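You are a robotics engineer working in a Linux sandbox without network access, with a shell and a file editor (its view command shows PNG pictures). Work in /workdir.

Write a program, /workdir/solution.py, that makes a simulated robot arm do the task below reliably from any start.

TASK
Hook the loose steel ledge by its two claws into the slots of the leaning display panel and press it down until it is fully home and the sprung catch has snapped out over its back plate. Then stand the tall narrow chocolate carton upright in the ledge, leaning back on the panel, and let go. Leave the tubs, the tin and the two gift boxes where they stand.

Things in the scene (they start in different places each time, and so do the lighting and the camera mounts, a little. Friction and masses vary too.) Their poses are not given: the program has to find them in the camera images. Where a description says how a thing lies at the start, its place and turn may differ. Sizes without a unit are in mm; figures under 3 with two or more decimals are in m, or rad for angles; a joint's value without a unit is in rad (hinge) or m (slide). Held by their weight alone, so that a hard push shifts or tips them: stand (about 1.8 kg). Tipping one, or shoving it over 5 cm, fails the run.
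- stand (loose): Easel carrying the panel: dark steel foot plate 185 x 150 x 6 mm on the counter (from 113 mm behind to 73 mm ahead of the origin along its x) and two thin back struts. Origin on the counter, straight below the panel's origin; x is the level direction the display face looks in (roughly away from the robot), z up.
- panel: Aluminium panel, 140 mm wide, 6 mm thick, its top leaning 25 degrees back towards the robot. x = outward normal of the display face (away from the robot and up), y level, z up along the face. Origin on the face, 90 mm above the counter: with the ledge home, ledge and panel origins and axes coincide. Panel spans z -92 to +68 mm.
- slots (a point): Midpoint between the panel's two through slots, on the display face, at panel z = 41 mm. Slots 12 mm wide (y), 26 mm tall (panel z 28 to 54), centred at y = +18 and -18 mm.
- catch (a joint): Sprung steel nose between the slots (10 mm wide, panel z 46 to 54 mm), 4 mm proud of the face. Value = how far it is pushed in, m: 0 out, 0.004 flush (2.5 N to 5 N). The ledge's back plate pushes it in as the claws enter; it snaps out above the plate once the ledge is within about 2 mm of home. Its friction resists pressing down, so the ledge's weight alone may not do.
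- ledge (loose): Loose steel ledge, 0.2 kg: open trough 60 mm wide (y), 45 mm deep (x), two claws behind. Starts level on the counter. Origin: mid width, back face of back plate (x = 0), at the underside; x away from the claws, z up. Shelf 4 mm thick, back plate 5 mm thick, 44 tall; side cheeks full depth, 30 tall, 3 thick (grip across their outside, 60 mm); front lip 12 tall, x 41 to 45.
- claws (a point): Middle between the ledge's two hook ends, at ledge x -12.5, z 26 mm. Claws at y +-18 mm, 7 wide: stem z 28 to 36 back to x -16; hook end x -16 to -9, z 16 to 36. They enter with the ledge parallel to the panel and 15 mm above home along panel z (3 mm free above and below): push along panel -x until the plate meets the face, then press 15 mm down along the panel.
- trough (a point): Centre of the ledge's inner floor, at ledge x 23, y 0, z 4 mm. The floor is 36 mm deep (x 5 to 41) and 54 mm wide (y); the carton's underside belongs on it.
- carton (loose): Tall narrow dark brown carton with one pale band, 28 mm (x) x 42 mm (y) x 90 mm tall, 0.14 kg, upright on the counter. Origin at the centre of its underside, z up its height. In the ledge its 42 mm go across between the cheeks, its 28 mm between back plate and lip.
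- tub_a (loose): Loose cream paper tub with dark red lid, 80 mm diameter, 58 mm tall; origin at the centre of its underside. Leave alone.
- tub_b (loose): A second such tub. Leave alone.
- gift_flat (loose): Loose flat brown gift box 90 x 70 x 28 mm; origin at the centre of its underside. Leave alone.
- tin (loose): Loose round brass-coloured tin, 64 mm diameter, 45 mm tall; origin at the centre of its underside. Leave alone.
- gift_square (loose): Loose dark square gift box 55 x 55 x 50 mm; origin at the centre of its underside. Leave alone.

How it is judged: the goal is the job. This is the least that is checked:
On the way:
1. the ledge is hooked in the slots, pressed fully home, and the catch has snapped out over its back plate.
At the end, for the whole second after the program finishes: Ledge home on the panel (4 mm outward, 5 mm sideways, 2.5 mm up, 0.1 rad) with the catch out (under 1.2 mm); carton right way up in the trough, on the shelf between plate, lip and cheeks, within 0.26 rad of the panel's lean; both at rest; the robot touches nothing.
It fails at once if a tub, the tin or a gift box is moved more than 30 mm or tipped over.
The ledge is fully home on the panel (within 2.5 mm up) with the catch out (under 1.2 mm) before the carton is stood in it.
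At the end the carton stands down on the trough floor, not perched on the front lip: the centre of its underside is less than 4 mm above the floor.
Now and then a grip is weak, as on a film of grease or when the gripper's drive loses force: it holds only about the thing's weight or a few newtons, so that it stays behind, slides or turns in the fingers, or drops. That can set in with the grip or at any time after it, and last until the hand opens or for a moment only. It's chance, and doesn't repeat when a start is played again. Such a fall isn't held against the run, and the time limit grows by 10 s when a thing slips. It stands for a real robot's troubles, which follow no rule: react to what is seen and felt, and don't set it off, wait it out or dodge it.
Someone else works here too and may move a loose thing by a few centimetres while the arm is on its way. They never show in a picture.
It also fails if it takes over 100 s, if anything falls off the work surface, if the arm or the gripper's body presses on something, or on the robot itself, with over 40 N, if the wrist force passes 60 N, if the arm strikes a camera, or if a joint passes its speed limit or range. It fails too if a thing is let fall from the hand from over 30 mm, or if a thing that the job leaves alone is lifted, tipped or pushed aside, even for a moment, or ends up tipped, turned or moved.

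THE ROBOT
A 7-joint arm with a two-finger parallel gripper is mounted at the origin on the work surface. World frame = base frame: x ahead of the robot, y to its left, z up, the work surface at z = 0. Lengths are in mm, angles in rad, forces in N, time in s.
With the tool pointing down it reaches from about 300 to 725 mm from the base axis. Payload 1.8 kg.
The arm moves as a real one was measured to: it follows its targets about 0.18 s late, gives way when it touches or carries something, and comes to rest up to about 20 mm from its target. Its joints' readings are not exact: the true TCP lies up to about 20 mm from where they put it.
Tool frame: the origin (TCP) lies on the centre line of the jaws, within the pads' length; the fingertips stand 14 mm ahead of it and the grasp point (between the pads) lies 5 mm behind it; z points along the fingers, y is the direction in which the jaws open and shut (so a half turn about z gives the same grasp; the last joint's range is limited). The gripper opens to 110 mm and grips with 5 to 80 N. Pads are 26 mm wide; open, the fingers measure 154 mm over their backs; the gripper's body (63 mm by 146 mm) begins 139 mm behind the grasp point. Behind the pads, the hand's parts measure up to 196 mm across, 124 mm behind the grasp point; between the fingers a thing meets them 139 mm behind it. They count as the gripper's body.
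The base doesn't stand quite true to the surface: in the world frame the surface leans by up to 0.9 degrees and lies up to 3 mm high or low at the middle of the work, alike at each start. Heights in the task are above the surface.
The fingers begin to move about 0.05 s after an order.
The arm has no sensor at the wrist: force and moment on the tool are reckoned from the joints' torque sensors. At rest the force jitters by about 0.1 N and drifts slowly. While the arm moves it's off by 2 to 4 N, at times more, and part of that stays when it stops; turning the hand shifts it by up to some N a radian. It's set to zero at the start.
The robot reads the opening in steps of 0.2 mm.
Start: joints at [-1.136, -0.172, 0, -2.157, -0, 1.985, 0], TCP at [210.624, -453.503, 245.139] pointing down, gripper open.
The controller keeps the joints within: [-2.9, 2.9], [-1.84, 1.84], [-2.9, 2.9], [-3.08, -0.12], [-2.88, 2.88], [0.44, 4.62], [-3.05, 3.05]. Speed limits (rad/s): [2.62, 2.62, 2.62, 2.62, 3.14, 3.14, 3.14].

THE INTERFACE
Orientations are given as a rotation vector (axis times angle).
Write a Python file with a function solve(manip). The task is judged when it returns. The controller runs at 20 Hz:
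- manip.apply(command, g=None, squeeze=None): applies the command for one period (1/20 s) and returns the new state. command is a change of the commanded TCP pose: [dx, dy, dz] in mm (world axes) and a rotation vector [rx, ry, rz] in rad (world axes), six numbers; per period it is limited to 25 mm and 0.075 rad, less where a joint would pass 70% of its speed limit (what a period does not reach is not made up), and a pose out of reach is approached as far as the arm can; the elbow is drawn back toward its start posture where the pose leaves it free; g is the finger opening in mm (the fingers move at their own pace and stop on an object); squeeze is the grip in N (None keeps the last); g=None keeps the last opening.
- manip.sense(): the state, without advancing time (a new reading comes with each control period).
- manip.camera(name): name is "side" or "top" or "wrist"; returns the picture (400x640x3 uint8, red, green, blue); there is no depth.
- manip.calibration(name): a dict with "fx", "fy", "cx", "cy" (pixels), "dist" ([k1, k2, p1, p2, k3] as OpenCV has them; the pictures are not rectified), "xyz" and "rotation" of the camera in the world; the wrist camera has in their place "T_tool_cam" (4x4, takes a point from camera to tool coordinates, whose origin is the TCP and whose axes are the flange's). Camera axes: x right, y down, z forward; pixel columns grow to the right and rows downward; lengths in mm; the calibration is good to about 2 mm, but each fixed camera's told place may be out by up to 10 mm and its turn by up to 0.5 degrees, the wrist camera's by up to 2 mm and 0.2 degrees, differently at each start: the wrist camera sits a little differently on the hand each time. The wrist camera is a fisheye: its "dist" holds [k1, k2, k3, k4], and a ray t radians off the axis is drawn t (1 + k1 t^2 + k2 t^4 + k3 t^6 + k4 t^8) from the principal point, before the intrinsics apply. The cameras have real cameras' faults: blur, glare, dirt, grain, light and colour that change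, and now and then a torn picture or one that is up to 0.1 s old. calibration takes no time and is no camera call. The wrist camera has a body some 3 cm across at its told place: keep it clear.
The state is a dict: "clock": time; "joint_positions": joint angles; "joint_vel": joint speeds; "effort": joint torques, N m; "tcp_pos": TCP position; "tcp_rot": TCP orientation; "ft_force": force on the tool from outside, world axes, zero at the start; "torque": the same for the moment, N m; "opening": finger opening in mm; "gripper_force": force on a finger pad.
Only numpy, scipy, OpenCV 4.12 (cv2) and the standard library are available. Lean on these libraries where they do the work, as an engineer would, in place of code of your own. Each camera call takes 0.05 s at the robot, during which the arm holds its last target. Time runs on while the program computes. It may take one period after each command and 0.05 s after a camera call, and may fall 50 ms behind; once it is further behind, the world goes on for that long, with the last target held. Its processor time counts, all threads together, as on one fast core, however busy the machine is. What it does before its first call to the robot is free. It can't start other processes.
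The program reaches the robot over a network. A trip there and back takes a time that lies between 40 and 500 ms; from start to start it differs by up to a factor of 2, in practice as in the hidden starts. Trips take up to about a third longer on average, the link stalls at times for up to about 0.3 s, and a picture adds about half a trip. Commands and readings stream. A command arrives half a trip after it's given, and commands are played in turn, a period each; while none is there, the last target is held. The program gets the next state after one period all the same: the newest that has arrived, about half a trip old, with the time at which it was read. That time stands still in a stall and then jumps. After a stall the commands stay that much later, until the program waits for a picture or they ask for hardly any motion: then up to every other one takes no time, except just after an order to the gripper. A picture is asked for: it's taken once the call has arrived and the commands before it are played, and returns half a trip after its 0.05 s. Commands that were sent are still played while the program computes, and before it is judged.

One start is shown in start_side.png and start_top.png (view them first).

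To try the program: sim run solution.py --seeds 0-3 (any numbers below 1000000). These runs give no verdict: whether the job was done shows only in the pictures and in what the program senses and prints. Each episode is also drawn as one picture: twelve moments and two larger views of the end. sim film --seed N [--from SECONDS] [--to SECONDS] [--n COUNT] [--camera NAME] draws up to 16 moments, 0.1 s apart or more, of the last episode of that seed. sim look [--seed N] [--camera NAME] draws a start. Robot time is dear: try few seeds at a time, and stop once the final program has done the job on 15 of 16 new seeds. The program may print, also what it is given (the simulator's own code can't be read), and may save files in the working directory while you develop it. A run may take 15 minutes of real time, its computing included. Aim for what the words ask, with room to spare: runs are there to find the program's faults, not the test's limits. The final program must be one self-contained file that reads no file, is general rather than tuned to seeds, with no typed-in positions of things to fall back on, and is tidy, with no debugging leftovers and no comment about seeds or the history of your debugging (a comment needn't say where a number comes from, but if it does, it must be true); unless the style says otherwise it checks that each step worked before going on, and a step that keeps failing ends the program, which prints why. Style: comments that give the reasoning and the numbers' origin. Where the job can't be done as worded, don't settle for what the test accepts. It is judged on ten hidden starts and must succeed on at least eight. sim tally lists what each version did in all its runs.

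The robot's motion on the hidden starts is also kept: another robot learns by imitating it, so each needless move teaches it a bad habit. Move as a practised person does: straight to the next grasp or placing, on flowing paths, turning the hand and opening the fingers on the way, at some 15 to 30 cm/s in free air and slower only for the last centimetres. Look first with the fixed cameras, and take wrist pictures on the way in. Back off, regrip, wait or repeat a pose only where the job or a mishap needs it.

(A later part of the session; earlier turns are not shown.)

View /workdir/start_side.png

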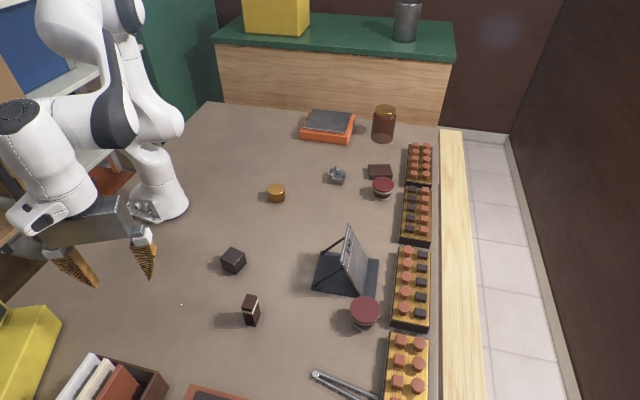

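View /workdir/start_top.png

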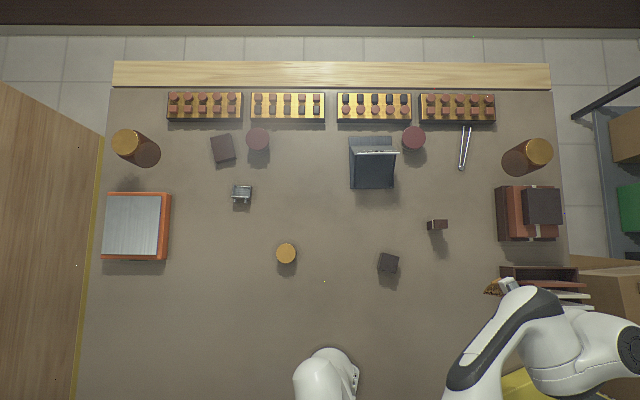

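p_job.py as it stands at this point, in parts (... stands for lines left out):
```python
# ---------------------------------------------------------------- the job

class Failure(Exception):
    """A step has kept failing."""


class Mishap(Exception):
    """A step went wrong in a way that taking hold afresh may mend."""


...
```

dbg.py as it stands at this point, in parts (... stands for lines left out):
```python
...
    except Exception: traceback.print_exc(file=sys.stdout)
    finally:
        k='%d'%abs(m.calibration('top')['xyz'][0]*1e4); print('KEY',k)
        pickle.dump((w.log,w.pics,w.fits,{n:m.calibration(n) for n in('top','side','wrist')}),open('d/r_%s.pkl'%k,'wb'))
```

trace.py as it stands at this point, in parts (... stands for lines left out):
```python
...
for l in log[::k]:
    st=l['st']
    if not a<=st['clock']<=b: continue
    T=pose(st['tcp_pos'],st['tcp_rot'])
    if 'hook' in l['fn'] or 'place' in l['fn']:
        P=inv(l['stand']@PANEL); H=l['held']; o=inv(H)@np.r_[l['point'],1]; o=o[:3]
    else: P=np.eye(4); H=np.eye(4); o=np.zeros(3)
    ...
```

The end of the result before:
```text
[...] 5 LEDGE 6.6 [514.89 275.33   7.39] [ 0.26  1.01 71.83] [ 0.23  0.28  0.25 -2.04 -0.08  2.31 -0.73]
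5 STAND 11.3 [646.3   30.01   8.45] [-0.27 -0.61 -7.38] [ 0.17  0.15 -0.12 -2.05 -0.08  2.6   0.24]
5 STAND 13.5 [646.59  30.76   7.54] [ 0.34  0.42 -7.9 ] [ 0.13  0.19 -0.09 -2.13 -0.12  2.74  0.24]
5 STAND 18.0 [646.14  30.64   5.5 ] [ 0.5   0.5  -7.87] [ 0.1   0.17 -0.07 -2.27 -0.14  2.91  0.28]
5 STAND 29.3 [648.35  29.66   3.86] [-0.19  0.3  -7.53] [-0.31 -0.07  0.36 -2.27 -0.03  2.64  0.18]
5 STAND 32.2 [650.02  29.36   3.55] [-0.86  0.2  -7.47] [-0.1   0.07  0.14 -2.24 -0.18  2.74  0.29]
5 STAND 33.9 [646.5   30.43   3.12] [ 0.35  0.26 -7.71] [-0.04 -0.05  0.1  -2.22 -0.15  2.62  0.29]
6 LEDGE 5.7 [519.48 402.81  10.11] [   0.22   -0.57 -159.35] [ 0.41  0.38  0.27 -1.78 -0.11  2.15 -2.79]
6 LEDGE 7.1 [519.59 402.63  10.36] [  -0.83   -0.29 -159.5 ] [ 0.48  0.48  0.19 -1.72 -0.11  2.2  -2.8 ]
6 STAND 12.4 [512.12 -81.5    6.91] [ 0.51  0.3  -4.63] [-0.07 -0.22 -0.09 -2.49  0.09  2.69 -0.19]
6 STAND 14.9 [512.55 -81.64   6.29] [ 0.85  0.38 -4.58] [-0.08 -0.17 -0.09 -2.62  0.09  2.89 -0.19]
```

```bash
cd /workdir; python3 - <<'E'
s=open('p_vis.py').read()
s=s.replace("BLOOM = [0.0]\n\n\n","")
s=s.replace("        where = where + BLOOM[0] *","        # Bright areas spill over their edges; 0.3 px was measured on the ledge when home.\n        where += 0.3 *")
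s=s.replace("from scipy.interpolate import BSpline","from scipy.interpolate import BSpline, CubicHermiteSpline")
s=s.replace("SAME = np.eye(4)\n","")
s=s.replace("inv = np.linalg.inv\n","inv = np.linalg.inv\nSAME = np.eye(4)\nUP = np.array([0.0, 0.0, 1.0])\n")
s=s.replace('''def turned(shape, T, angle):
    """T turned about the vertical through the shape's centre."""
    centre = carry(T, shape.centre)
    return pose(centre, (0, 0, angle)) @ pose(-centre) @ T
''','''def turned(shape, T, angles):
    """T turned by each angle about the vertical through the shape's centre."""
    centre = carry(T, shape.centre)
    return [pose(centre, angle * UP) @ pose(-centre) @ T for angle in angles]
''')
s=s.replace('''def wrap(angle):''','''def span(reach, step):
    return np.linspace(-reach, reach, 2 * round(reach / step) + 1)


def wrap(angle):''')
s=s.replace('''    line = np.arange(-reach, reach + 1e-6, step)
    return box(line, line, (0,))''','''    return box(span(reach, step), span(reach, step), (0,))''')
s=s.replace("    return np.array(list(itertools.product(x, y, z)), float)","    \"\"\"All combinations of the coordinates: a box's corners, or a lattice.\"\"\"\n    return np.stack(np.meshgrid(x, y, z, indexing=\"ij\"), -1).reshape(-1, 3).astype(float)")
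open('p_vis.py','w').write(s)
s=open('p_fix.py').read()
s=s.replace("def locate(view, shape, starts, shifts, spread, others=()):","def locate(view, shape, starts, shifts, spread, others=(), keep=3):").replace("shifts, 3, others)","shifts, keep, others)")
s=s.replace('''# ---------------------------------------------------------------- the fixed''','''def track(view, shape, T, spread, search, others=()):
    """Fit a thing that should still be at T. `search` looks further, and must do clearly better to win."""
    near = max((refine(view, shape, T, T, spread, others, blurs) for blurs in ((2.0, 1.0), (5.0, 2.5, 1.0))),
               key=lambda fit: fit[1])
    if near[1] > GOOD_FIT:
        return near
    far = search()
    return far if far[1] > near[1] + 0.06 else near


# ---------------------------------------------------------------- the fixed''')
s='''GOOD_FIT, POOR_FIT = 0.68, 0.45                  # true fits mostly score 0.6 to 0.85


'''+s
open('p_fix.py','w').write(s)
E
cat > p_arm.py <<'E'
# ---------------------------------------------------------------- the arm

PERIOD = 0.05
DOWN = pose(turn=(np.pi, 0, 0))
START = pose((210.624, -453.503, 245.139), -1.136 * UP) @ DOWN   # the commanded TCP at the start
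ALL, NONE = np.eye(3), np.zeros((3, 3))
SAG = 7.0            # the empty arm rests about this far below its target (measured 4 to 12 mm)
DELAY = 7            # periods from a command to its reading, as measured: the arm's lag and one trip
PICTURE_AGE = 0.11   # s by which a picture precedes the reading that comes with it, as measured
SPEED = 280.0        # mm/s in free air
TURN_RATE = 1.35     # rad/s, under the 1.5 that a command may ask
TWIST_RANGE = 2.95   # the last joint ends at 3.05

# The arm's links (a, d, alpha: Franka's published values, which reproduce the TCP readings), and the
# errors of the joints' readings, fitted so that wrist pictures of a thing agree from pose to pose.
LINKS = [pose((a, 0, 0), (alpha * np.pi / 2, 0, 0)) @ pose((0, 0, d)) for a, d, alpha in
         ((0, 333, 0), (0, 0, -1), (0, 316, 1), (82.5, 0, 1), (-82.5, 384, -1), (0, 0, 1), (88, 0, 1))]
JOINT_ERRORS = np.array([0, 2, 4, 1.5, 16.5, -18, 2]) / 1000
WRIST_TO_TCP = pose((0, 0, 334.3))


def true_tool(joints):
    T = SAME
    for link, angle in zip(LINKS, joints + JOINT_ERRORS):
        T = T @ link @ pose(turn=angle * UP)
    return T @ WRIST_TO_TCP


def azimuth(T):
    return np.arctan2(T[1, 3], T[0, 3])


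def twist(tool):
    """The hand's yaw against the arm's direction: about minus the last joint's angle."""
    return wrap(heading(tool @ DOWN) - azimuth(tool))


def path(start, goal, controls=(), speed=SPEED, ease=0.35, clear=0.0):
    """One pose a period along a spline drawn toward the control points.

    The hand turns on the way, once it has gone `clear` mm, and always through twist 0, not round the back.
    """
    points = np.array([start[:3, 3], *controls, goal[:3, 3]])
    degree = min(3, len(points) - 1)
    knots = np.r_[[0] * degree, np.linspace(0, 1, len(points) - degree + 1), [1] * degree]
    curve = BSpline(knots, points, degree)(np.linspace(0, 1, 200))
    run = np.r_[0, np.cumsum(np.linalg.norm(np.diff(curve, axis=0), axis=1) + 1e-9)]
    yaws = [azimuth(T) + twist(T) for T in (start, goal)]
    first, last = (rot(-yaw * UP) @ T[:3, :3] for yaw, T in zip(yaws, (start, goal)))
    tilt = rotvec(last @ first.T)
    share = np.interp(run, (min(clear, run[-1] / 3), run[-1]), (0, 1))
    angle = np.hypot(yaws[1] - yaws[0], np.linalg.norm(tilt))
    clock = np.r_[0, np.cumsum(np.maximum(np.diff(run) / speed, np.diff(share) * angle / TURN_RATE))]
    # The fastest allowed pace, smoothed by a bell: gentle starts, and ends that creep in.
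    bell = np.hanning(int(ease * (1 + min(clock[-1], 1)) / PERIOD) + 2)[1:-1]
    ticks = np.linspace(0, clock[-1], int(np.ceil(clock[-1] / PERIOD)) + 1)
    gone, done = (np.cumsum(np.convolve(np.diff(np.interp(ticks, clock, y)), bell / bell.sum())) for y in (run, share))
    poses = []
    for s, u in zip(gone, done):
        T = pose([np.interp(s, run, axis) for axis in curve.T], np.interp(u, (0, 1), yaws) * UP)
        T[:3, :3] = T[:3, :3] @ rot(u * tilt) @ first
        poses.append(T)
    return poses


class Arm:
    """Follows a reference pose. A slowly learnt offset makes up for sag and joint friction."""

    def __init__(self, manip):
        self.manip = manip
        self.cals = {name: manip.calibration(name) for name in ("top", "side", "wrist")}
        self.states = []
        self.read(manip.sense())
        self.sent = START.copy()
        self.sag, self.offset, self.nudge = SAG, np.zeros(3), np.zeros(3)
        self.ref = pose(-SAG * UP) @ START @ self.to_true
        self.refs = [self.ref] * (DELAY + 4)
        self.point = np.zeros(3)                 # the point in the tool frame that is to follow exactly

    def read(self, state):
        self.fresh = not self.states or state["clock"] > self.state["clock"]
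        self.state, self.opening = state, state["opening"]
        if self.fresh:
            self.states = self.states[-3:] + [state]
            self.tool = true_tool(state["joint_positions"])
            self.to_true = inv(pose(state["tcp_pos"], state["tcp_rot"])) @ self.tool

    @property
    def force(self):
        return np.mean([state["ft_force"] for state in self.states], axis=0)

    @property
    def speed(self):
        old = self.states[-3:][0]
        return np.linalg.norm(self.state["tcp_pos"] - old["tcp_pos"]) / max(self.state["clock"] - old["clock"], 0.01)

    @property
    def miss(self):
        return carry(self.ref, self.point) - carry(self.tool, self.point)

    def step(self, ref=None, g=None, squeeze=None, free=ALL):
        """One period. `free` projects on the directions in which the hand touches nothing."""
        self.ref = self.ref if ref is None else ref
        target = pose(self.sag * UP + self.offset + self.nudge) @ self.ref @ inv(self.to_true)
        shift, turn = target[:3, 3] - self.sent[:3, 3], rotvec(target[:3, :3] @ self.sent[:3, :3].T)
        shift /= max(1, np.linalg.norm(shift) / 24)
        turn /= max(1, np.linalg.norm(turn) / 0.074)
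        self.sent[:3, 3] += shift
        self.sent[:3, :3] = rot(turn) @ self.sent[:3, :3]
        self.read(self.manip.apply(np.r_[shift, turn], g, squeeze))
        self.refs = self.refs[1:] + [self.ref]
        if self.fresh:
            self.correct(free)

    def correct(self, free):
        due = np.mean([carry(T, self.point) for T in self.refs[:7]], axis=0)
        error = due - carry(self.tool, self.point)
        # Along a moving reference the error is mostly lag, and in fast moves it says little at all.
        travel = self.refs[-1][:3, 3] - self.refs[0][:3, 3]
        length = np.linalg.norm(travel)
        error -= travel * (error @ travel) / (length ** 2 + 3 ** 2)
        calm = 1 / (1 + (length / 40) ** 2)
        # Small errors get twice the gain, to cross the 3 mm or so that joint friction swallows.
        error = calm * free @ (np.clip(error, -4, 4) + np.clip(error, -1, 1))
        self.nudge += 0.4 * (0.4 * error - self.nudge)
        # What friction asked for at one place is forgotten on the way to the next.
        self.offset = np.clip((self.offset + 1.4 * PERIOD * error) * (1 - 0.06 * (1 - calm) ** 3), -12, 12)

    def follow(self, poses, g=None, stop=None, free=ALL):
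        """Play a path. Returns False if `stop` cut it short."""
        for T in poses:
            self.step(T, g, free=free)
            if stop and stop():
                return False
        return True

    def move(self, goal, controls=(), speed=SPEED, ease=0.35, **how):
        return self.follow(path(self.ref, goal, controls, speed, ease), **how)

    def settle(self, within, axes=ALL, limit=1.5):
        """Hold until the followed point has arrived, as seen along the given axes."""
        for _ in range(int(limit / PERIOD)):
            if (np.abs(axes @ self.miss) < within).all() and self.speed < 8 * np.max(within):
                return
            self.step()

    def press(self, direction, distance, lead, speed=35, arrived=None, free=NONE):
        """Go up to `distance` along the direction, never aiming more than `lead` ahead of the hand.

        The arm yields some 1.5 mm per newton, so the lead bounds the force however late the readings are.
        Returns when `arrived` says so or the hand has come to rest against something.
        """
        start, gone, waited = self.ref, 0.0, 0
        for count in range(1, 100):
            reached = direction @ (carry(self.tool, self.point) - carry(start, self.point))
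            further = min(gone + speed * PERIOD * min(1, count / 3), distance, max(gone, reached + lead))
            waited = waited + self.fresh if further - gone < 0.3 else 0
            gone = further
            self.step(pose(gone * direction) @ start, free=free)
            if (arrived and arrived(gone)) or (waited >= DELAY and self.speed < 4):
                return

    def close(self, squeeze):
        for count in range(25):
            self.step(g=0, squeeze=squeeze, free=NONE)
            if count > 3 and self.state["gripper_force"] > 0 and np.ptp([s["opening"] for s in self.states[-2:]]) < 1:
                return

    def release(self, opening):
        """Stop pressing, so that the arm does not spring on, and open the fingers."""
        self.move(pose(-self.miss) @ self.ref, speed=150, ease=0.1, free=NONE)
        for _ in range(20):
            self.step(g=opening, free=NONE)
            if self.state["gripper_force"] < 1 and self.opening > opening - 20:
                break
        self.sag = SAG

    def look(self, name="wrist"):
        before = self.state
        image = self.manip.camera(name)
        self.read(self.manip.sense())
        self.refs = self.refs[4:] + [self.ref] * 4       # some four periods have passed with the target held
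        if name != "wrist":
            return View(image, self.cals[name])
        joints = self.state["joint_positions"]
        if self.fresh:
            motion = CubicHermiteSpline(*([s[key] for s in (before, self.state)]
                                          for key in ("clock", "joint_positions", "joint_vel")))
            joints = motion(max(before["clock"], self.state["clock"] - PICTURE_AGE))
        return View(image, self.cals[name], true_tool(joints), self.opening)


E
cat > p_job.py <<'E'
# ---------------------------------------------------------------- the job

class Failure(Exception):
    """A step has kept failing."""


class Mishap(Exception):
    """A step went wrong in a way that taking hold afresh may mend."""


@dataclass
class Thing:
    name: str
    shape: Shape
    handle: tuple        # where the TCP goes, in the thing's frame
    widths: dict         # width across each of its axes that can be gripped; the job needs y (1)
    squeeze: float
    sag: float           # how far its weight lowers the arm
    hover: float         # TCP above the handle at the last look: the fingertips just clear the thing
    rests: tuple         # turns that lay it on its other stable faces
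    at: np.ndarray = None
    origin: np.ndarray = None      # where it was first picked up, so a place known to be free
    tumbled: bool = False


# Priors for the fits: standard deviations of shift and turn in the thing's own axes.
STANDING = (20, 20, 5, 0.012, 0.012, 0.2)
ANYHOW = (10, 10, 6, 0.08, 0.08, 0.1)
STAND_FREE = (20, 20, 4, 0.01, 0.01, 0.2)
STAND_KNOWN = (2, 2, 1.5, 0.005, 0.005, 0.01)
HELD = (2.5, 2, 2, 0.012, 0.015, 0.03)

CLAWS = (-12.5, 0, 26)
ENTRY = 15.5         # the claws enter 15 mm above home; a ledge that is home is seen about 1 mm high
TRIES = 4


def strain(tool, panel):
    """How awkward a hand pose is: 0 if easy, 1 for each centimetre or so of trouble."""
    wrist = carry(tool, (0, 0, -334))
    stretch = np.linalg.norm(wrist - (0, 0, 333)) - 715      # the stated reach, less a margin
    cramp = 340 - np.hypot(*wrist[:2])
    body = carry(inv(panel) @ tool, np.vstack([box((-30, 30), (-95, 0, 95), (-130, -210)), [(95, 0, -208)]]))
    near = 15 - np.linalg.norm(body - np.clip(body, (-6, -70, -92), (0, 70, 68)), axis=1).min()
    behind = ((body[:, 0] < -6) & (np.abs(body[:, 1]) < 80) & (body[:, 2] < 68) & (body[:, 0] > -110)).any()
    return (max(stretch, 0) + max(cramp, 0) + max(near, 0)) / 10 + 10 * behind + 5 * max(abs(twist(tool)) - TWIST_RANGE, 0)


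def slant(held):
    """Turn of a held thing about the jaw axis; 0 when the fingers point straight down it."""
    return np.arctan2(held[0, 2], -held[2, 2])


def usable(held):
    """Held across its y, camera on its front side, and the hand not leaning into the panel."""
    return held[1, 1] < -0.9 and -0.3 < slant(held) < 0.12


class Job:
    def __init__(self, manip):
        self.arm = Arm(manip)
        # The ledge is gripped near its centre of mass (x 14), as far back as leaves the 26 mm pads
        # clear of the panel. The carton is gripped high enough for the fingertips to stay out of the trough.
        self.ledge = Thing("ledge", LEDGE, (20, 0, 20), {1: 60}, 50, 4, 50,
                           ((0, -0.785, 0), (0, 1.571, 0), (0, -2.805, 0)))
        self.carton = Thing("carton", CARTON, (0, 0, 68), {1: 42, 0: 28}, 30, 3, 52, ((0, 1.571, 0), (1.571, 0, 0)))
        self.stand = None
        self.display = STAND         # the stand, later with the ledge on it
        self.floor = 4.0             # the counter's height as the wrist camera measures it
        self.held = None             # the held thing in the tool frame
        self.width = 0.0             # the opening with the thing in the fingers
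        self.seat = 0.0              # how far sideways the hooked ledge sits

    @property
    def panel(self):
        return self.stand @ PANEL

    def on_panel(self):
        """Where the held thing is in the panel's frame."""
        return (inv(self.panel) @ self.arm.tool @ self.held)[:3, 3]

    def at_panel(self, x, z):
        """The hand pose that puts the held thing there, square to the panel."""
        return self.panel @ pose((x, self.seat, z)) @ inv(self.held)

    def lost(self):
        return self.arm.opening < self.width - 6

    # ------------------------------------------------------------ looking

    def survey(self):
        """Rough places from the fixed cameras. True finds scored at least 2.7, 1.2 and 2.2 in practice."""
        best = [(None, 0.0)] * 3
        for _ in range(3):
            top, side = self.arm.look("top"), self.arm.look("side")
            for i, (find, sure) in enumerate(((find_ledge, 2.6), (find_stand, 1.15), (find_carton, 2.15))):
                if best[i][1] < 1:
                    T, score = find(top, side)
                    best[i] = max(best[i], (T, score / sure), key=lambda item: item[1])
            if min(score for _, score in best) >= 1:
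                break
        if min(score for _, score in best) < 0.7:
            raise Failure("the fixed cameras do not show the ledge, the stand and the carton")
        self.ledge.at, self.stand, self.carton.at = (pose(self.floor * UP) @ T for T, _ in best)

    def sight(self, thing, reach, turn):
        """Find a loose thing in a wrist picture, near where it is thought to be."""
        others = [(self.display, self.stand)]
        for _ in range(2):
            view = self.arm.look()
            T, quality = locate(view, thing.shape, turned(thing.shape, thing.at, span(turn, 0.1)), grid(reach, 2.5),
                                ANYHOW if thing.tumbled else STANDING, others)
            if quality > POOR_FIT + (0.1 if turn < 3 else 0):
                thing.at = T
                return view
            reach, turn = 70, 3.1
        thing.tumbled = True
        raise Mishap(f"the {thing.name} is not where it was expected")

    def search(self, thing):
        """Look down on the place where a thing fell, for each way that it can lie."""
        arm, shape = self.arm, thing.shape
        fell = carry(thing.at, shape.centre) * (1, 1, 0)
        corners = np.vstack(shape.corners)
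        lying = [pose(turn=turn) for turn in ((0, 0, 0), *thing.rests)]
        lying = [pose((0, 0, self.floor + 1 - carry(T, corners)[:, 2].min()) - carry(T, shape.centre) * (1, 1, 0)) @ T
                 for T in lying]
        for shift in ((20, 0, 0), (20, 170, 0), (20, -170, 0), (-150, 0, 0)):
            place = fell + shift
            # The view is clear of the fingers ahead of them; leaning the hand shortens the reach.
            spot = pose(place, np.arctan2(place[1], place[0]) * UP)
            self.travel(spot @ pose(turn=(0, -0.2, 0)) @ pose((-25, 0, 215)) @ DOWN, g=110)
            arm.settle(4)
            view = arm.look()
            starts = [pose(place + tile, yaw * UP) @ T
                      for tile in grid(76, 76) for yaw in np.arange(30) * np.pi / 15 for T in lying]
            T, quality = locate(view, shape, starts, grid(39, 3), ANYHOW, [(self.display, self.stand)], keep=12)
            if quality > 0.6:
                thing.at = band_up(view, T) if thing is self.carton else T
                return
        raise Failure(f"the {thing.name} fell and cannot be found")

    def in_hand(self, view, thing, others=()):
        """Measure how the thing sits in the fingers. Returns whether it has slid or turned."""
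        was = view.tool @ self.held

        def search():
            starts = [view.tool @ pose(turn=(0, angle, 0)) @ self.held for angle in span(1.2, 0.08)]
            shifts = box(span(14, 2), span(2, 2), range(-15, 31, 5)) @ view.tool[:3, :3].T
            return locate(view, thing.shape, starts, shifts, (4, 2, 4, 0.015, 0.05, 0.04), others)

        thing.at, quality = track(view, thing.shape, was, HELD, search, others)
        self.held = inv(view.tool) @ thing.at
        if self.lost():
            raise Mishap(f"the {thing.name} fell")
        change = thing.shape.step_to(was, thing.at)
        return np.linalg.norm(change[:3]) > 6 or abs(change[4]) > 0.12

    def see_stand(self, view, thing, known=True):
        others = [(thing.shape, thing.at)]

        def search():
            return locate(view, self.display, turned(STAND, self.stand, span(0.16, 0.04)), grid(60, 2.5), STAND_FREE, others)

        T, quality = track(view, self.display, self.stand, STAND_KNOWN, search, others) if known else search()
        if quality > POOR_FIT:
            self.stand = T
        return quality > POOR_FIT

    def check_both(self, thing, known=True):
        """One picture of the held thing and the stand. Returns it, and whether the thing has slipped."""
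        slipped = False
        for _ in range(3):
            view = self.arm.look()
            slipped |= self.in_hand(view, thing, [(self.display, self.stand)] if known else ())
            if self.see_stand(view, thing, known):
                return view, slipped
        raise Mishap("the stand cannot be made out")

    # ------------------------------------------------------------ moving

    def travel(self, goal, below=14, **how):
        """One arc to the goal: straight up first, and just high enough for what hangs `below` the TCP."""
        start, end = self.arm.ref[:3, 3], goal[:3, 3]
        # Panel and carton, widened by about half the width of the fingers.
        obstacles = [(inv(self.panel), (-6, -115, -92), (0, 115, 68))]
        if self.held is not None and self.display is STAND:
            obstacles.append((inv(self.carton.at), (-50, -55, 0), (50, 55, 70)))
        far = np.linalg.norm((end - start)[:2]) > 50
        lift = [start + 60 * UP] if far and start[2] < 170 else []
        for height in np.arange(max(end[2], 150 * far, *(p[2] for p in lift)), 420, 15):
            controls = [*lift, np.r_[0.9 * start[:2] + 0.1 * end[:2], max(height, start[2])],
                        np.r_[0.2 * start[:2] + 0.8 * end[:2], height]]
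            poses = path(self.arm.ref, goal, controls, clear=30 * len(lift))
            lowest = np.array([carry(T, (0, 0, below)) for T in poses])
            gaps = [np.linalg.norm(carry(T, lowest) - np.clip(carry(T, lowest), low, high), axis=1)
                    for T, low, high in obstacles]
            if all(gap.min() >= min(45, 0.9 * gap[0], 0.8 * gap[-1]) for gap in gaps):
                break
        return self.arm.follow(poses, **how)

    def choose_grip(self, thing):
        """The hand pose in the thing's frame, and the width gripped.

        The fingers point down the thing's height as nearly as reach allows, which for a thing
        that stands is straight down. Of equal grips, the one that turns the hand least is taken.
        """
        options = []
        for axis, width in thing.widths.items():
            for side in (-1, 1):
                jaw = side * thing.at[:3, axis]
                if abs(jaw[2]) > 0.45:
                    continue
                yaw = np.arctan2(jaw[0], -jaw[1])
                for lean in span(0.7, 0.0875):
                    tool = pose(carry(thing.at, thing.handle), yaw * UP) @ pose(turn=(0, lean, 0)) @ DOWN
                    # The pads' lowest corner stays 4 mm above the counter.
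                    tool[2, 3] = max(tool[2, 3], self.floor + 4 + 14 * np.cos(lean) + 13 * abs(np.sin(lean)))
                    held = inv(tool) @ thing.at
                    cost = (abs(slant(held)) + 0.3 * abs(lean) + 0.1 * strain(tool, self.panel)
                            + 0.02 * abs(azimuth(tool) + twist(tool) - heading(self.stand))
                            + 0.5 * (slant(held) < -0.5) + 1.0 * (thing is self.ledge and side == 1 and held[2, 2] < -0.7))
                    options.append((cost, inv(held), width))
        if not options:
            raise Failure(f"the {thing.name} lies so that it cannot be gripped")
        return min(options, key=lambda option: option[0])[1:]

    def grasp(self, thing):
        """Come in above the thing, looking twice on the way down, and close on it."""
        arm = self.arm
        arm.point = np.zeros(3)
        grip, width = self.choose_grip(thing)

        def hand(back):
            tool = thing.at @ grip @ pose((0, 0, -back))
            # Beyond the last joint's range the closing pads square the thing.
            return tool @ pose(turn=(twist(tool) - np.clip(twist(tool), -TWIST_RANGE, TWIST_RANGE)) * UP)

        def aim(reach, turn):
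            nonlocal grip, width
            was = thing.at
            view = self.sight(thing, reach, turn)
            if thing is self.carton:
                thing.at = band_up(view, thing.at)
                if thing.at[:3, :2].ravel() @ was[:3, :2].ravel() < 0 < thing.at[:3, 2] @ was[:3, 2]:
                    thing.at = thing.at @ pose(turn=np.pi * UP)
            if np.linalg.norm(rotvec(inv(was) @ thing.at)) > 0.5:
                grip, width = self.choose_grip(thing)

        self.travel(hand(thing.hover + 55), g=width + 40)
        arm.settle(12)
        aim(60, 1.6 if thing is self.carton and not thing.tumbled else 0.4)
        for _ in range(TRIES):
            arm.move(hand(thing.hover), speed=160)
            arm.settle(6)
            aim(45, 0.3)
            off = inv(arm.ref) @ hand(thing.hover)
            if np.linalg.norm(off[:2, 3]) < 14 and np.linalg.norm(rotvec(off)) < 0.3:
                break
        # Moving, the force reads up to 4 N off; 10 N means that a finger has landed on something.
        unloaded, along = arm.force, hand(0)[:3, 2]
        arrived = arm.move(hand(0), [hand(0.8 * thing.hover)[:3, 3]], speed=100, g=width + 20,
                           stop=lambda: (unloaded - arm.force) @ along > 10)
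        if arrived:
            arm.settle(3.5, limit=0.8)
        if not arrived or arm.miss @ along > 7:
            arm.move(hand(thing.hover), speed=150)
            raise Mishap(f"a finger landed on something beside the {thing.name}")
        arm.close(thing.squeeze)
        if abs(arm.opening - width + 2) > 6:       # the pads give about 2 mm
            arm.release(width + 30)
            arm.move(hand(thing.hover), speed=150)
            raise Mishap(f"the fingers missed the {thing.name}")
        self.width, arm.sag = arm.opening, SAG + thing.sag
        self.held = inv(arm.tool) @ thing.at
        self.held[1, 3] -= carry(self.held, thing.handle)[1]
        if thing is self.carton and self.held[1, 1] > 0:
            self.held = self.held @ pose(turn=np.pi * UP)
        if thing.origin is None:
            thing.origin = carry(thing.at, thing.shape.centre) * (1, 1, 0)
            if thing is self.ledge:
                self.floor = self.stand[2, 3] = self.carton.at[2, 3] = (self.floor + thing.at[2, 3]) / 2

    def bring(self, thing, goal):
        """Carry the held thing to a hand pose, watching the fingers."""
        arm, start = self.arm, self.arm.tool
        below = carry(self.held, np.vstack(thing.shape.corners))[:, 2].max()
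        if self.travel(goal, below, stop=self.lost):
            arm.settle(8)
        if self.lost():
            # Lost within a finger's length of the start, it has simply stayed behind.
            if np.linalg.norm((arm.tool - start)[:3, 3]) > 75:
                thing.at = arm.tool @ self.held
                thing.tumbled = True
            raise Mishap(f"the {thing.name} slipped out of the fingers")

    def set_down(self, thing):
        """Stand the held thing on the counter, to take it afresh. The hand leans up to 60 degrees for that."""
        arm = self.arm
        arm.point = np.zeros(3)
        corners = np.vstack(thing.shape.corners)
        spots = [t.origin for t in (self.ledge, self.carton) if t is thing or self.display is not STAND]

        def hand(spot, yaw, height):
            tool = pose(spot, yaw * UP) @ pose(turn=(0, -np.clip(slant(self.held), -1.05, 1.05), 0)) @ DOWN
            placed = carry(tool @ self.held, corners)
            return pose(np.r_[spot[:2] - placed[:, :2].mean(0), self.floor + height - placed[:, 2].min()]) @ tool

        def cost(choice):
            tool = hand(*choice, 0)
            return strain(tool, self.panel) + abs(twist(tool)) * (0.1 + abs(slant(self.held)))

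        spot, yaw = min(itertools.product(spots, span(np.pi, 0.2)), key=cost)
        self.bring(thing, hand(spot, yaw, 70))
        self.in_hand(arm.look(), thing)
        arm.move(hand(spot, yaw, 12), speed=120)
        arm.settle(5)
        arm.press(-UP, 30, 12)
        thing.at = arm.tool @ self.held
        arm.release(self.width + 30)
        self.held = None
        arm.move(arm.ref @ pose((0, 0, -60)), speed=160)
        thing.tumbled = thing.at[2, 2] < 0.96
        if not thing.tumbled:
            thing.at = pose(self.floor * UP) @ upright(thing.shape, carry(thing.at, thing.shape.centre), heading(thing.at))

    # ------------------------------------------------------------ the two steps

    def enter(self):
        """Put the claws through the slots, until the back plate has met the face."""
        arm, ledge = self.arm, self.ledge
        # From here the slots show past the claws, and the fixed cameras' error cannot bring a collision.
        self.bring(ledge, self.at_panel(68, 52))
        self.check_both(ledge, known=False)
        for lower in (0, -2, 2):
            if not usable(self.held):
                raise Mishap("the ledge has turned in the fingers")
            # The last stretch runs the way of the push, so the joints' friction is already taken up.
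            arm.point = carry(self.held, CLAWS)
            arm.move(self.at_panel(26, ENTRY), [self.at_panel(max(0.8 * self.on_panel()[0], 26), ENTRY)[:3, 3]], speed=90)
            for _ in range(TRIES):
                arm.settle(np.array([4, 2, 2.5]), self.panel[:3, :3].T)
                was = self.panel
                self.check_both(ledge)
                off = np.linalg.norm(self.on_panel()[1:] - (0, ENTRY)) + np.linalg.norm((self.panel - was)[:3, 3]) / 4
                if off < 5:
                    break
                arm.move(self.at_panel(26, ENTRY), speed=60)
            axes = self.panel[:3, :3].T
            arm.move(self.at_panel(22, ENTRY + lower), speed=40, ease=0.15)
            arm.settle(np.array([8, 1.0, 1.2]), axes)       # of the 2.5 and 3 mm that the slots allow
            # 14 mm of lead overcome the catch's 5 N and stay well short of shifting the stand.
            arm.press(-axes[0], 32, 14, 35, lambda gone: gone > 28 and self.on_panel()[0] < 5, axes[1:].T @ axes[1:])
            if self.on_panel()[0] < 8:
                return
            _, slipped = self.check_both(ledge)
            arm.move(self.at_panel(28, ENTRY), speed=80, free=NONE)
            if slipped:
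                raise Mishap("the ledge slid in the fingers")
        raise Mishap("the claws do not enter the slots")

    def hook(self):
        arm, ledge = self.arm, self.ledge
        if np.linalg.norm(self.on_panel() - (0, 0, 7)) > 14:
            self.enter()
        else:
            arm.point = carry(self.held, CLAWS)
            arm.press(-self.panel[:3, 0], 14, 14, arrived=lambda gone: gone > 13)
        for lead in (24, 32):
            # Down the face, easing off the push as the hooks take over, since it only adds friction.
            arm.press(self.panel[:3, :3] @ (0.12, 0, -0.99), 42, lead, 50)
            view, slipped = self.check_both(ledge)
            x, y, z = self.on_panel()
            if x < 4.5 and abs(y) < 5 and z < (3 if catch_out(view, self.panel) else 1.5):
                self.seat = y
                self.display = STAND.joined(LEDGE, PANEL @ pose((0, y, 0)))
                arm.release(86)
                return
            if slipped or x > 8:
                break
            arm.move(pose(-arm.miss - 14 * self.panel[:3, 0]) @ arm.ref, speed=80, ease=0.15, free=NONE)
        if x < 8 and z < 19:
            # With its claws in the slots the ledge stays where it is while the fingers take a new hold.
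            arm.release(86)
            self.held = None
            raise Mishap("the ledge is hooked but not home")
        arm.move(pose(45 * self.panel[:3, 0] - arm.miss) @ arm.ref, speed=80, free=NONE)
        raise Mishap("the ledge is not hooked")

    def place(self):
        arm, carton = self.arm, self.carton
        self.bring(carton, self.at_panel(46, 62))
        self.check_both(carton)
        if not usable(self.held):
            raise Mishap("the carton has turned in the fingers")
        axes = self.panel[:3, :3].T
        arm.point = self.held[:3, 3].copy()
        # Against the back plate the carton's centre is at x 19; there it is 8 mm clear of the lip.
        arm.move(self.at_panel(21, 21), [self.at_panel(30, 34)[:3, 3]], speed=80)
        arm.settle(np.array([3, 3, 6]), axes)
        arm.press(-axes[2], 30, 13, free=axes[:2].T @ axes[:2])
        self.check_both(carton)
        if not self.in_trough(carton.at):
            arm.move(self.at_panel(46, 62), [carry(arm.tool, (0, 0, -30))], speed=100)
            raise Mishap("the carton does not go down into the trough")
        arm.release(72)
        self.held = None
        arm.move(pose(axes.T @ (15, 0, 65)) @ arm.ref, speed=200)
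        arm.settle(12)
        view, others = arm.look(), [(self.display, self.stand)]
        starts = [carton.at @ pose(turn=(0, angle, 0)) for angle in span(0.3, 0.05)]
        carton.at, quality = track(view, CARTON, carton.at, (3, 3, 1.5, 0.02, 0.05, 0.05),
                                   lambda: locate(view, CARTON, starts, grid(10, 2), HELD, others), others)
        carton.tumbled = quality < POOR_FIT
        if carton.tumbled or not self.in_trough(carton.at):
            raise Mishap("the carton has not stayed in the trough")

    def in_trough(self, T):
        """Floor at z 4, lip top at z 12; the bounds leave room for the 2 mm or so of the fit's error."""
        local = inv(self.panel) @ T
        x, y, z = local[:3, 3]
        return 14 < x < 30 and abs(y - self.seat) < 9 and z < 8 and local[2, 2] > np.cos(0.24)

    def do(self, thing, step):
        """Take the thing and do the step with it, mending what goes wrong."""
        for _ in range(TRIES + 1):
            try:
                if self.held is not None:
                    self.set_down(thing)
                if thing.tumbled:
                    self.search(thing)
                self.grasp(thing)
                if not usable(self.held):
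                    raise Mishap(f"the {thing.name} has to be stood up first")
                thing.tumbled = False
                step()
                self.held = None
                return
            except Mishap as mishap:
                print(f"{self.arm.state['clock']:.1f} s: {mishap}")
                if self.held is not None and self.lost():
                    self.held, self.arm.sag = None, SAG
                    thing.tumbled |= thing.at[2, 3] > self.floor + 15
        if self.held is not None:
            self.set_down(thing)
        raise Failure(f"the step with the {thing.name} keeps going wrong")

    def run(self):
        self.survey()
        self.do(self.ledge, self.hook)
        self.do(self.carton, self.place)


def band_up(view, T):
    """The carton's pose with the band toward the top: by its outline alone it could be either way up."""
    if T[2, 2] > 0.7:
        return T
    flipped = T @ pose((0, 0, 90), (np.pi, 0, 0))
    ring = np.vstack([box((-14.5, 14.5), (-12, 0, 12), (np.mean(BAND),)), box((-8, 0, 8), (-21.5, 21.5), (np.mean(BAND),))])

    def paleness(at):
        points = carry(at, ring)
        return pick(view.light, view.project(points[~hidden(CARTON.planes(at), view.eye, points)])[None]).mean()

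    return max((T, flipped), key=paleness)


def catch_out(view, panel):
    """Whether the nose's outline fits the picture better standing proud than pushed flush."""
    shifts = np.outer((0, -4), panel[:3, 0])
    out, flush = edge_score(view, CATCH, panel, shifts)
    return out > flush


def solve(manip):
    try:
        Job(manip).run()
    except Failure as reason:
        print("Stopped:", reason)
    else:
        print("Done: the ledge is home and the carton stands in it.")
E
sed -i 's/^import itertools/import itertools\nfrom dataclasses import dataclass/; s/^CARTON = Shape/CATCH = Shape([(SAME, [CATCH_BOX], 4)], (2, 0, 50))\nCARTON = Shape/' p_vis.py
cat > dbg.py <<'E'
import sys; sys.path.insert(0,'/workdir')
import numpy as np, pickle, time, traceback, os, json
import solution as S
np.set_printoptions(precision=1,suppress=True,linewidth=200)
INJ=json.load(open('inject.json')) if os.path.exists('inject.json') else {}
class M:
    def __init__(s,m): s.m=m; s.log=[]; s.pics=[]; s.fits=[]; s.job=None; s.n=0; s.inj=INJ.get('%d'%abs(m.calibration('top')['xyz'][0]*1e4))
    def sense(s): return s.m.sense()
    def calibration(s,n): return s.m.calibration(n)
    def camera(s,n):
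        im=s.m.camera(n); s.pics.append([n,im,s.m.sense(),None]); return im
    def apply(s,c,g=None,squeeze=None):
        f=sys._getframe(); names=[]
        while f: names.append(f.f_code.co_name); f=f.f_back
        fn='/'.join(names[2:names.index('run')-1][::-1])
        if s.inj and (s.n or s.inj[0] in fn):
            s.n+=1; k=s.n-s.inj[1]
            if k==0: g=s.job.width+s.inj[3]; print('INJECT',s.m.sense()['clock'],s.m.sense()['tcp_pos'])
            if k==s.inj[2]: g=0; s.inj=None
        st=s.m.apply(c,g,squeeze); a=s.job.arm
        s.log.append(dict(st=st,ref=a.ref,off=a.offset.copy(),g=g,point=a.point.copy(),stand=s.job.stand,held=s.job.held,fn=fn)); return st
def solve(m):
    w=M(m); depth=[0]
    names={id(v):k for k,v in vars(S).items() if isinstance(v,S.Shape)}
    def wrap(f):
        def g(view,shape,*a,**k):
            t=time.process_time(); depth[0]+=1; T,q=f(view,shape,*a,**k); depth[0]-=1; n=names.get(id(shape),'STAND')
            w.pics[-1][3]=view.tool
            if not depth[0]:
                w.fits.append((len(w.pics)-1,n,T,q)); j=w.job; ex=''
                if n=='STAND' and len(w.fits)>1:
                    r=S.inv(T@S.PANEL)@w.fits[-2][2]; ex='rel %s %s'%(r[:3,3],np.degrees(S.rotvec(r)))
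                if n!='STAND' and j.held is not None: ex='held %s %.1f'%((S.inv(view.tool)@T)[:3,3],np.degrees(S.slant(S.inv(view.tool)@T)))
                print('%5.1f'%m.sense()['clock'],len(w.pics)-1,n,T[:3,3],np.degrees([T[2,0],T[2,1],S.heading(T)]),'q=%.2f'%q,'%.0fms'%((time.process_time()-t)*1e3),ex)
            return T,q
        return g
    S.locate=wrap(S.locate); S.track=wrap(S.track)
    def spy(n):
        f=getattr(S,n)
        def g(*a):
            r=f(*a); print('     ',n,('%s %.2f'%(r[0][:2,3],r[1]) if isinstance(r,tuple) else r)); return r
        setattr(S,n,g)
    for n in 'find_ledge','find_stand','find_carton','catch_out': spy(n)
    init=S.Job.__init__
    def ini(self,mm): w.job=self; init(self,mm)
    S.Job.__init__=ini
    try: S.solve(w)
    except Exception: traceback.print_exc(file=sys.stdout)
    finally:
        k='%d'%abs(m.calibration('top')['xyz'][0]*1e4); print('KEY',k)
        pickle.dump((w.log,w.pics,w.fits,{n:m.calibration(n) for n in('top','side','wrist')}),open('d/r_%s.pkl'%k,'wb'))
E
mkdir -p d/old; mv d/run_* d/old/
python3 - <<'E'
s=open('show.py').read()
s=s.replace("n,im,x=pics[i]","n,im,x,tool=pics[i]").replace("pose(x['tcp_pos'],x['tcp_rot']),x['opening']","tool if tool is not None else true_tool(x['joint_positions']),x['opening']").replace("(n,im,x) in","(n,im,x,_) in")
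open('show.py','w').write(s)
s=open('trace.py').read()
s=s.replace("pose(st['tcp_pos'],st['tcp_rot'])","true_tool(st['joint_positions'])").replace("if 'hook' in l['fn'] or 'place' in l['fn']:","if ('hook' in l['fn'] or 'place' in l['fn']) and l['held'] is not None:")
open('trace.py','w').write(s)
E
mv trace.py tr.py; sh go.sh 5-8
```

```text
seed 5: ran (70.07 s, 1.01 s of it while the program computed)
  peaks : {'wrist_N': 10.32, 'joint_speed': 0.34}
  printed:
          find_ledge [499.4 253.2] 3.17
          find_stand [652.6  30.2] 1.72
          find_carton [ 377. -301.] 2.90
      5.0 2 LEDGE [508.  254.5   6.5] [ 0.5 -0.1 72.1] q=0.74 80ms 
      6.3 3 LEDGE [508.5 254.2   6.9] [ 0.4 -0.3 72.1] q=0.75 72ms 
     10.9 4 LEDGE [687.5  26.2 172.8] [23.2 -0.3 -7.6] q=0.76 12ms held [-19.5   1.8  21.7] -0.8
     11.0 4 STAND [658.8  27.2   8.4] [ 0.2 -0.5 -7.6] q=0.78 79ms rel [57.9  1.4 55. ] [ 0.2  1.4 -0.1]
     13.1 5 LEDGE [677.   25.  123.9] [22.9 -1.4 -6.9] q=0.76 11ms held [-19.5   1.9  21.6] -0.7
     13.1 5 STAND [660.1  28.7   8.5] [ 0.4 -0.  -7.5] q=0.77 10ms rel [26.9 -1.5 15.3] [-1.   1.8  1.1]
     17.1 6 LEDGE [659.7  28.9  97.7] [24.5 -0.4 -6.7] q=0.74 14ms held [-19.5   2.1  21.1] -0.6
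     17.1 6 STAND [659.7  29.3   7.9] [ 0.3  0.3 -7.6] q=0.74 11ms rel [ 0.5 -0.  -0.4] [-0.2 -0.   1.2]
          catch_out False
     20.4 7 CARTON [ 384.5 -311.4    2.4] [-0.6 -0.4 81.3] q=0.91 134ms 
     21.8 8 CARTON [ 384.8 -310.6    0.4] [-0.5 -0.6 81.3] q=0.86 45ms 
    23.5 s: the carton has to be stood up first
     24.8 9 CARTON [ 388.8 -314.    79.1] [ 0.6 -0.2 57.3] q=0.84 10ms held [ 1.4  0.5 69.8] -1.2
     30.6 10 CARTON [ 381.3 -310.1    3.4] [ 0.  -0.2 57. ] q=0.87 131ms 
     31.9 11 CARTON [ 381.7 -309.9    0.9] [ 0.1 -0.5 57. ] q=0.86 50ms 
    33.5 s: the carton has to be stood up first
     34.8 12 CARTON [ 387.5 -315.    76.7] [-0.  -0.3 57.5] q=0.82 12ms held [ 1.6  1.1 69. ] -1.2
     40.6 13 CARTON [ 381.1 -309.8    2.5] [ 0.  -0.3 57.2] q=0.88 118ms 
     41.9 14 CARTON [ 381.6 -309.7    0.9] [ 0.1 -0.4 57.4] q=0.86 63ms 
    43.5 s: the carton has to be stood up first
     44.7 15 CARTON [ 387.9 -314.7   78.7] [  -0.7    0.2 -122.7] q=0.83 15ms held [ 1.1  0.  68.6] -1.1
     50.1 16 CARTON [ 381.  -308.9    3.4] [  -0.     0.3 -122.5] q=0.89 128ms 
     51.4 17 CARTON [ 381.4 -308.6    1.3] [  -0.1    0.4 -122.6] q=0.86 56ms 
    53.0 s: the carton has to be stood up first
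     54.4 18 CARTON [ 386.7 -314.5   78.1] [  -0.7    0.1 -122.7] q=0.82 12ms held [ 1.2  0.1 68.7] -1.1
     60.1 19 CARTON [ 381.9 -310.1    3.3] [  -0.     0.3 -122.6] q=0.90 126ms 
     61.5 20 CARTON [ 382.3 -310.     1.2] [  -0.1    0.4 -122.4] q=0.87 61ms 
    63.1 s: the carton has to be stood up first
     64.3 21 CARTON [ 387.5 -315.7   78.1] [  -0.5    0.3 -122.6] q=0.82 12ms held [ 1.3  0.5 68.4] -1.0
    Stopped: the step with the carton keeps going wrong
seed 6: ran (81.82 s, 2.62 s of it while the program computed)
  peaks : {'wrist_N': 13.4, 'joint_speed': 0.51}
  printed:
          find_ledge [528.8 404.6] 3.49
          find_stand [520.6 -80.9] 1.41
          find_carton [ 602. -264.] 2.82
      5.7 2 LEDGE [540.7 411.1   9.3] [   0.2   -0.  -159.4] q=0.77 90ms 
      7.1 3 LEDGE [539.8 410.    9.3] [   0.1    0.1 -159.5] q=0.73 70ms 
     12.7 4 LEDGE [556.4 -84.9 171.7] [22.1  0.2 -3.1] q=0.59 114ms held [-21.3   0.7  19.1] 1.3
     12.7 4 STAND [525.1 -82.6   6.9] [ 0.3  0.1 -4.6] q=0.82 78ms rel [60.8  0.5 54. ] [0.6 2.6 1.3]
     14.3 5 LEDGE [540.5 -84.  121.7] [22.4  0.1 -4.3] q=0.60 83ms held [-21.3   0.5  18.7] 1.7
     14.3 5 STAND [525.9 -81.9   7. ] [ 0.4  0.2 -4.4] q=0.77 11ms rel [24.5 -0.6 15.7] [-0.1  2.4  0.1]
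     18.2 6 LEDGE [525.7 -81.5  95.6] [23.5  0.5 -4.2] q=0.66 116ms held [-21.7   0.8  18.2] 2.6
     18.3 6 STAND [525.8 -81.    6.3] [ 0.4  0.4 -4.4] q=0.67 89ms rel [ 0.2  0.1 -0.8] [0.2 1.2 0.1]
          catch_out True
     20.9 7 CARTON [ 604.6 -266.6    5.9] [ 0.4 -0.  -4.3] q=0.75 98ms 
     22.1 8 CARTON [ 604.3 -266.4    5.6] [ 0.7  0.  -4. ] q=0.78 43ms 
     25.8 9 CARTON [533.7 -86.8 168.7] [22.6 -0.1 -2.6] q=0.71 12ms held [ 0.2  1.4 71. ] -0.9
     25.9 9 STAND [526.2 -82.2   5. ] [ 0.3  0.4 -4.7] q=0.64 162ms rel [39.2 -2.9 63.1] [0.4 2.1 2.1]
     28.9 10 CARTON [544.2 -84.9 105. ] [23.   0.5 -4. ] q=0.69 14ms held [-0.4  1.7 71.2] -0.6
     29.1 10 STAND [526.8 -81.7   4.9] [ 0.3  0.4 -4.6] q=0.61 156ms rel [20.7 -1.   1.4] [0.3 1.7 0.5]
     30.7 11 CARTON [548.9 -83.4 105.7] [11.3  0.7 -4.6] q=0.80 48ms 
    30.7 s: the carton has not stayed in the trough
     32.9 12 CARTON [559.9 -72.8  92.6] [ 9.2  0.8 -5.5] q=0.57 125ms 
     34.2 13 CARTON [584.5 -27.2  96.6] [ 6.7  0.2 -4.4] q=0.69 62ms 
     35.4 14 CARTON [590.7 -48.5  96.2] [ 2.2  0.3 -4.7] q=0.59 67ms 
     36.8 15 CARTON [603.8 -17.6  91.8] [-0.4 -0.1 -4.6] q=0.49 66ms 
     37.2 16 CARTON [596.3 -62.9  90.5] [  3.7   0.9 175.2] q=0.59 298ms 
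     38.5 17 CARTON [610.3 -23.3  89.6] [-6.5 -3.  -4.1] q=0.53 64ms 
     38.8 18 CARTON [614.  -20.4  91.2] [-5.3 -0.8 85.5] q=0.62 322ms 
    43.9 s: the fingers missed the carton
     45.3 19 CARTON [605.6 -64.3  87.8] [  7.3   0.9 174. ] q=0.44 135ms 
     45.6 20 CARTON [603.1 -91.9  87.5] [  7.7   0.5 176.1] q=0.53 235ms 
     47.7 21 CARTON [586.5 -96.4  86.1] [  7.3   0.4 175.6] q=0.56 59ms 
     49.1 22 CARTON [ 572.2 -105.8  107.9] [  7.8  -0.4 175.9] q=0.61 38ms 
     50.4 23 CARTON [ 568.3 -105.8  100.6] [  7.1   0.8 175.9] q=0.55 55ms 
     50.8 24 CARTON [ 568.8 -144.9  108.1] [ 7.8 -0.6 85.2] q=0.60 323ms 
     53.2 25 CARTON [ 559.9 -113.6  106.7] [ -8.   1. -98.] q=0.42 70ms 
     53.6 26 CARTON [ 592.9 -138.5  108.1] [-7.4  1.2 -4.7] q=0.71 324ms 
    58.6 s: the fingers missed the carton
     59.8 27 CARTON [ 574.9 -158.3  111. ] [ -7.1  -0.2 -94.9] q=0.72 138ms 
     61.9 28 CARTON [ 574.  -136.7  124.6] [ -7.8  -0.6 -98.2] q=0.43 65ms 
     62.2 29 CARTON [ 595.2 -146.6  108.9] [-8.4  0.5 -5.1] q=0.69 294ms 
     64.3 30 CARTON [ 570.3 -146.5  108.8] [-8.4  0.  -7.3] q=0.45 44ms 
     64.6 31 CARTON [ 532.9 -131.6  112.5] [-8.2  0.7 88.6] q=0.52 251ms 
     66.7 32 CARTON [ 539.8 -138.6  124.8] [  4.9   0.2 -87.7] q=0.56 47ms 
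     67.7 33 CARTON [ 583.  -145.7  131.6] [  3.1  -1.  -94.8] q=0.69 44ms 
    72.2 s: the fingers missed the carton
     73.3 34 CARTON [ 601.3 -146.   130.6] [  3.   -1.2 -95. ] q=0.60 93ms 
     74.7 35 CARTON [ 568.2 -143.   154.9] [  2.4  -1.1 -94.4] q=0.67 91ms 
     76.2 36 CARTON [ 569.  -143.   162.3] [  2.4  -1.  -94.5] q=0.66 49ms 
    80.4 s: the fingers missed the carton
    Stopped: the step with the carton keeps going wrong
seed 7: ran (59.23 s, 2.55 s of it while the program computed)
  peaks : {'wrist_N': 12.44, 'joint_speed': 0.73}
  printed:
          find_ledge [ 473.3 -220.5] 4.12
          find_stand [536.6  46.2] 1.59
          find_carton [560. 303.] 2.91
      3.8 2 LEDGE [ 476.6 -225.     4.3] [-0.1  0.1 31. ] q=0.75 77ms 
      5.1 3 LEDGE [ 477.  -224.4    3.9] [ 0.7 -0.1 31.1] q=0.78 57ms 
      9.2 4 LEDGE [572.3  42.2 168.1] [23.6 -0.2 -6.2] q=0.69 11ms held [-19.3   0.9  23.5] -1.9
      9.3 4 STAND [541.5  48.1   6.9] [ 0.3  0.3 -9.7] q=0.84 65ms rel [59.3  0.2 50.7] [1.1 1.  3.4]
     10.9 5 LEDGE [559.1  46.9 117.9] [23.3  0.3 -8.8] q=0.71 16ms held [-19.4   0.7  25.1] -2.7
     10.9 5 STAND [541.9  48.2   6.8] [ 0.4  0.4 -9.8] q=0.80 14ms rel [25.1  2.4 11.5] [0.3 1.4 0.9]
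     16.2 6 LEDGE [542.7  46.   93.4] [25.7 -0.  -9.7] q=0.63 82ms held [-19.8   0.3  28.2] -3.8
     16.2 6 STAND [541.9  48.2   6.5] [ 0.4  0.3 -9.7] q=0.80 11ms rel [ 0.2 -1.5 -3.5] [-0.3 -1.3  0.2]
          catch_out True
     19.0 7 CARTON [566.9 303.4   9.5] [ 0.7  0.  12.8] q=0.74 92ms 
     20.3 8 CARTON [566.6 304.1   8.6] [ 0.8  0.1 12.7] q=0.80 53ms 
     24.7 9 CARTON [526.2  50.7 178.5] [ 3.9 -0.3 -9. ] q=0.93 106ms held [-20.9  -2.4  50.2] 18.7
     24.7 9 STAND [541.3  47.7   6.1] [ 0.5  0.3 -9.5] q=0.75 25ms rel [22.4  1.5 80.6] [-0.5 21.6  0.6]
    24.6 s: the carton has turned in the fingers
     27.0 10 CARTON [ 490.8 -208.1   74.5] [ -1.2   0.3 -22.5] q=0.94 10ms held [-21.   -2.9  49.9] 18.7
     31.5 11 CARTON [ 490.2 -208.4    1.8] [ 1.1  0.1 68. ] q=0.53 140ms 
     31.9 12 CARTON [ 502.1 -215.9    3. ] [ 0.1  0.6 67.3] q=0.42 268ms 
    31.7 s: the carton is not where it was expected
     33.8 13 CARTON [ 507.8 -221.7   18.3] [-57.2  -1.7 157.6] q=0.79 1002ms 
     36.9 14 CARTON [ 513.2 -217.4   19. ] [-57.3   0.3 158.4] q=0.72 50ms 
     38.5 15 CARTON [ 513.4 -220.1   18.2] [-57.3   0.4 157.7] q=0.67 57ms 
    40.7 s: the carton has to be stood up first
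    41.4 s: the carton slipped out of the fingers
     46.7 16 CARTON [ 419.7 -213.2    8.5] [-2.3 -0.5 -7.1] q=0.81 1128ms 
     50.1 17 CARTON [ 413.2 -219.6   12. ] [-1.3  9.3 -9.7] q=0.69 53ms 
     52.6 18 CARTON [ 402.9 -223.9   20.5] [-1.3 20.4 -5.2] q=0.59 60ms 
     55.0 19 CARTON [ 429.5 -237.8   32.8] [  2.4  32.8 -11.7] q=0.58 57ms 
     57.4 20 CARTON [ 399.7 -258.8   47.7] [ -2.   42.9 -17.3] q=0.51 64ms 
     57.9 21 CARTON [ 450.8 -260.9   47.7] [  7.3  32.7 147.1] q=0.39 265ms 
    57.7 s: the carton is not where it was expected
    Stopped: the step with the carton keeps going wrong
seed 8: ran (70.39 s, 1.5 s of it while the program computed)
  peaks : {'wrist_N': 11.64, 'joint_speed': 0.25}; upsets: ['ledge was moved 16 mm at 4.5 s']
  printed:
          find_ledge [520.  273.5] 3.34
          find_stand [596.6  45.8] 1.57
          find_carton [ 407. -324.] 2.90
      5.7 2 LEDGE [532.7 288.7   8.5] [-0.3 -0.1 80.9] q=0.85 95ms 
      7.2 3 LEDGE [532.2 288.5   9.6] [-0.3 -0.1 81. ] q=0.77 79ms 
     11.3 4 LEDGE [638.1  50.  170. ] [23.3 -0.5  9. ] q=0.78 15ms held [-18.9   0.3  21.8] -1.5
     11.3 4 STAND [600.8  49.6   7.9] [0.5 0.1 9.3] q=0.86 76ms rel [65.  -5.4 49. ] [-0.6  1.5 -0.1]
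     13.0 5 LEDGE [615.1  51.6 121.9] [23.3 -0.3  8.9] q=0.73 13ms held [-18.8   0.4  21.8] -1.8
     13.0 5 STAND [601.   49.3   7.8] [0.5 0.1 9.6] q=0.82 10ms rel [24.   0.2 15.3] [-0.6  1.5 -0.4]
     16.1 6 LEDGE [600.1  50.8  96.7] [24.1  0.5  9.2] q=0.74 13ms held [-19.    0.1  21.2] -1.4
     16.1 6 STAND [601.1  49.5   7.8] [0.5 0.1 9.8] q=0.78 13ms rel [-0.4  1.6 -0.9] [ 0.1  0.7 -0.7]
          catch_out False
     19.6 7 CARTON [ 406.9 -324.5    5. ] [-0.  -0.3 78.7] q=0.87 121ms 
     21.2 8 CARTON [ 407.5 -324.4    3.7] [-0.1 -0.5 78.5] q=0.80 45ms 
    22.8 s: the carton has to be stood up first
     26.6 9 CARTON [538.9 311.6  74.3] [ -1.    0.7 -55.8] q=0.80 8ms held [ 2.1  0.  71.1] -1.5
     31.6 10 CARTON [534.7 307.7   8.3] [ -0.    0.7 -56.5] q=0.88 135ms 
     32.9 11 CARTON [535.5 308.2   8.2] [  0.1   1.  -56.3] q=0.88 63ms 
    34.5 s: the carton has to be stood up first
     35.8 12 CARTON [540.7 311.9  79.4] [  0.3   0.7 -56.1] q=0.84 8ms held [ 0.3 -0.1 69.1] -1.1
     41.1 13 CARTON [532.  308.2   9.2] [  0.    0.7 -56.6] q=0.88 105ms 
     43.1 14 CARTON [532.3 308.5   8.6] [  0.1   1.  -56.3] q=0.88 55ms 
    44.7 s: the carton has to be stood up first
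     46.0 15 CARTON [541.  311.6  77.8] [  0.7   0.6 -56.5] q=0.82 25ms held [-1.1  0.4 69.2] -1.0
     50.9 16 CARTON [532.  307.5   8.4] [  0.    0.7 -56.6] q=0.89 129ms 
     52.4 17 CARTON [532.5 308.    8.7] [  0.2   1.  -56.3] q=0.88 61ms 
    54.2 s: the carton has to be stood up first
     55.6 18 CARTON [540.5 311.7  78.4] [  0.5   0.6 -56.4] q=0.83 10ms held [ 0.2  0.1 69.3] -1.1
     60.8 19 CARTON [531.4 307.3   9. ] [ -0.    0.7 -56.6] q=0.88 141ms 
     62.2 20 CARTON [532.  307.9   8.5] [  0.1   1.  -56.4] q=0.86 61ms 
    63.8 s: the carton has to be stood up first
     65.1 21 CARTON [539.7 311.3  79. ] [  0.4   0.7 -56.4] q=0.84 10ms held [-0.4 -0.  69.2] -1.1
    Stopped: the step with the carton keeps going wrong
seed 5 drawn, picture: /workdir/pics/film_41_5.png
seed 6 drawn, picture: /workdir/pics/film_41_6.png
seed 7 drawn, picture: /workdir/pics/film_41_7.png
seed 8 drawn, picture: /workdir/pics/film_41_8.png
4 run
```

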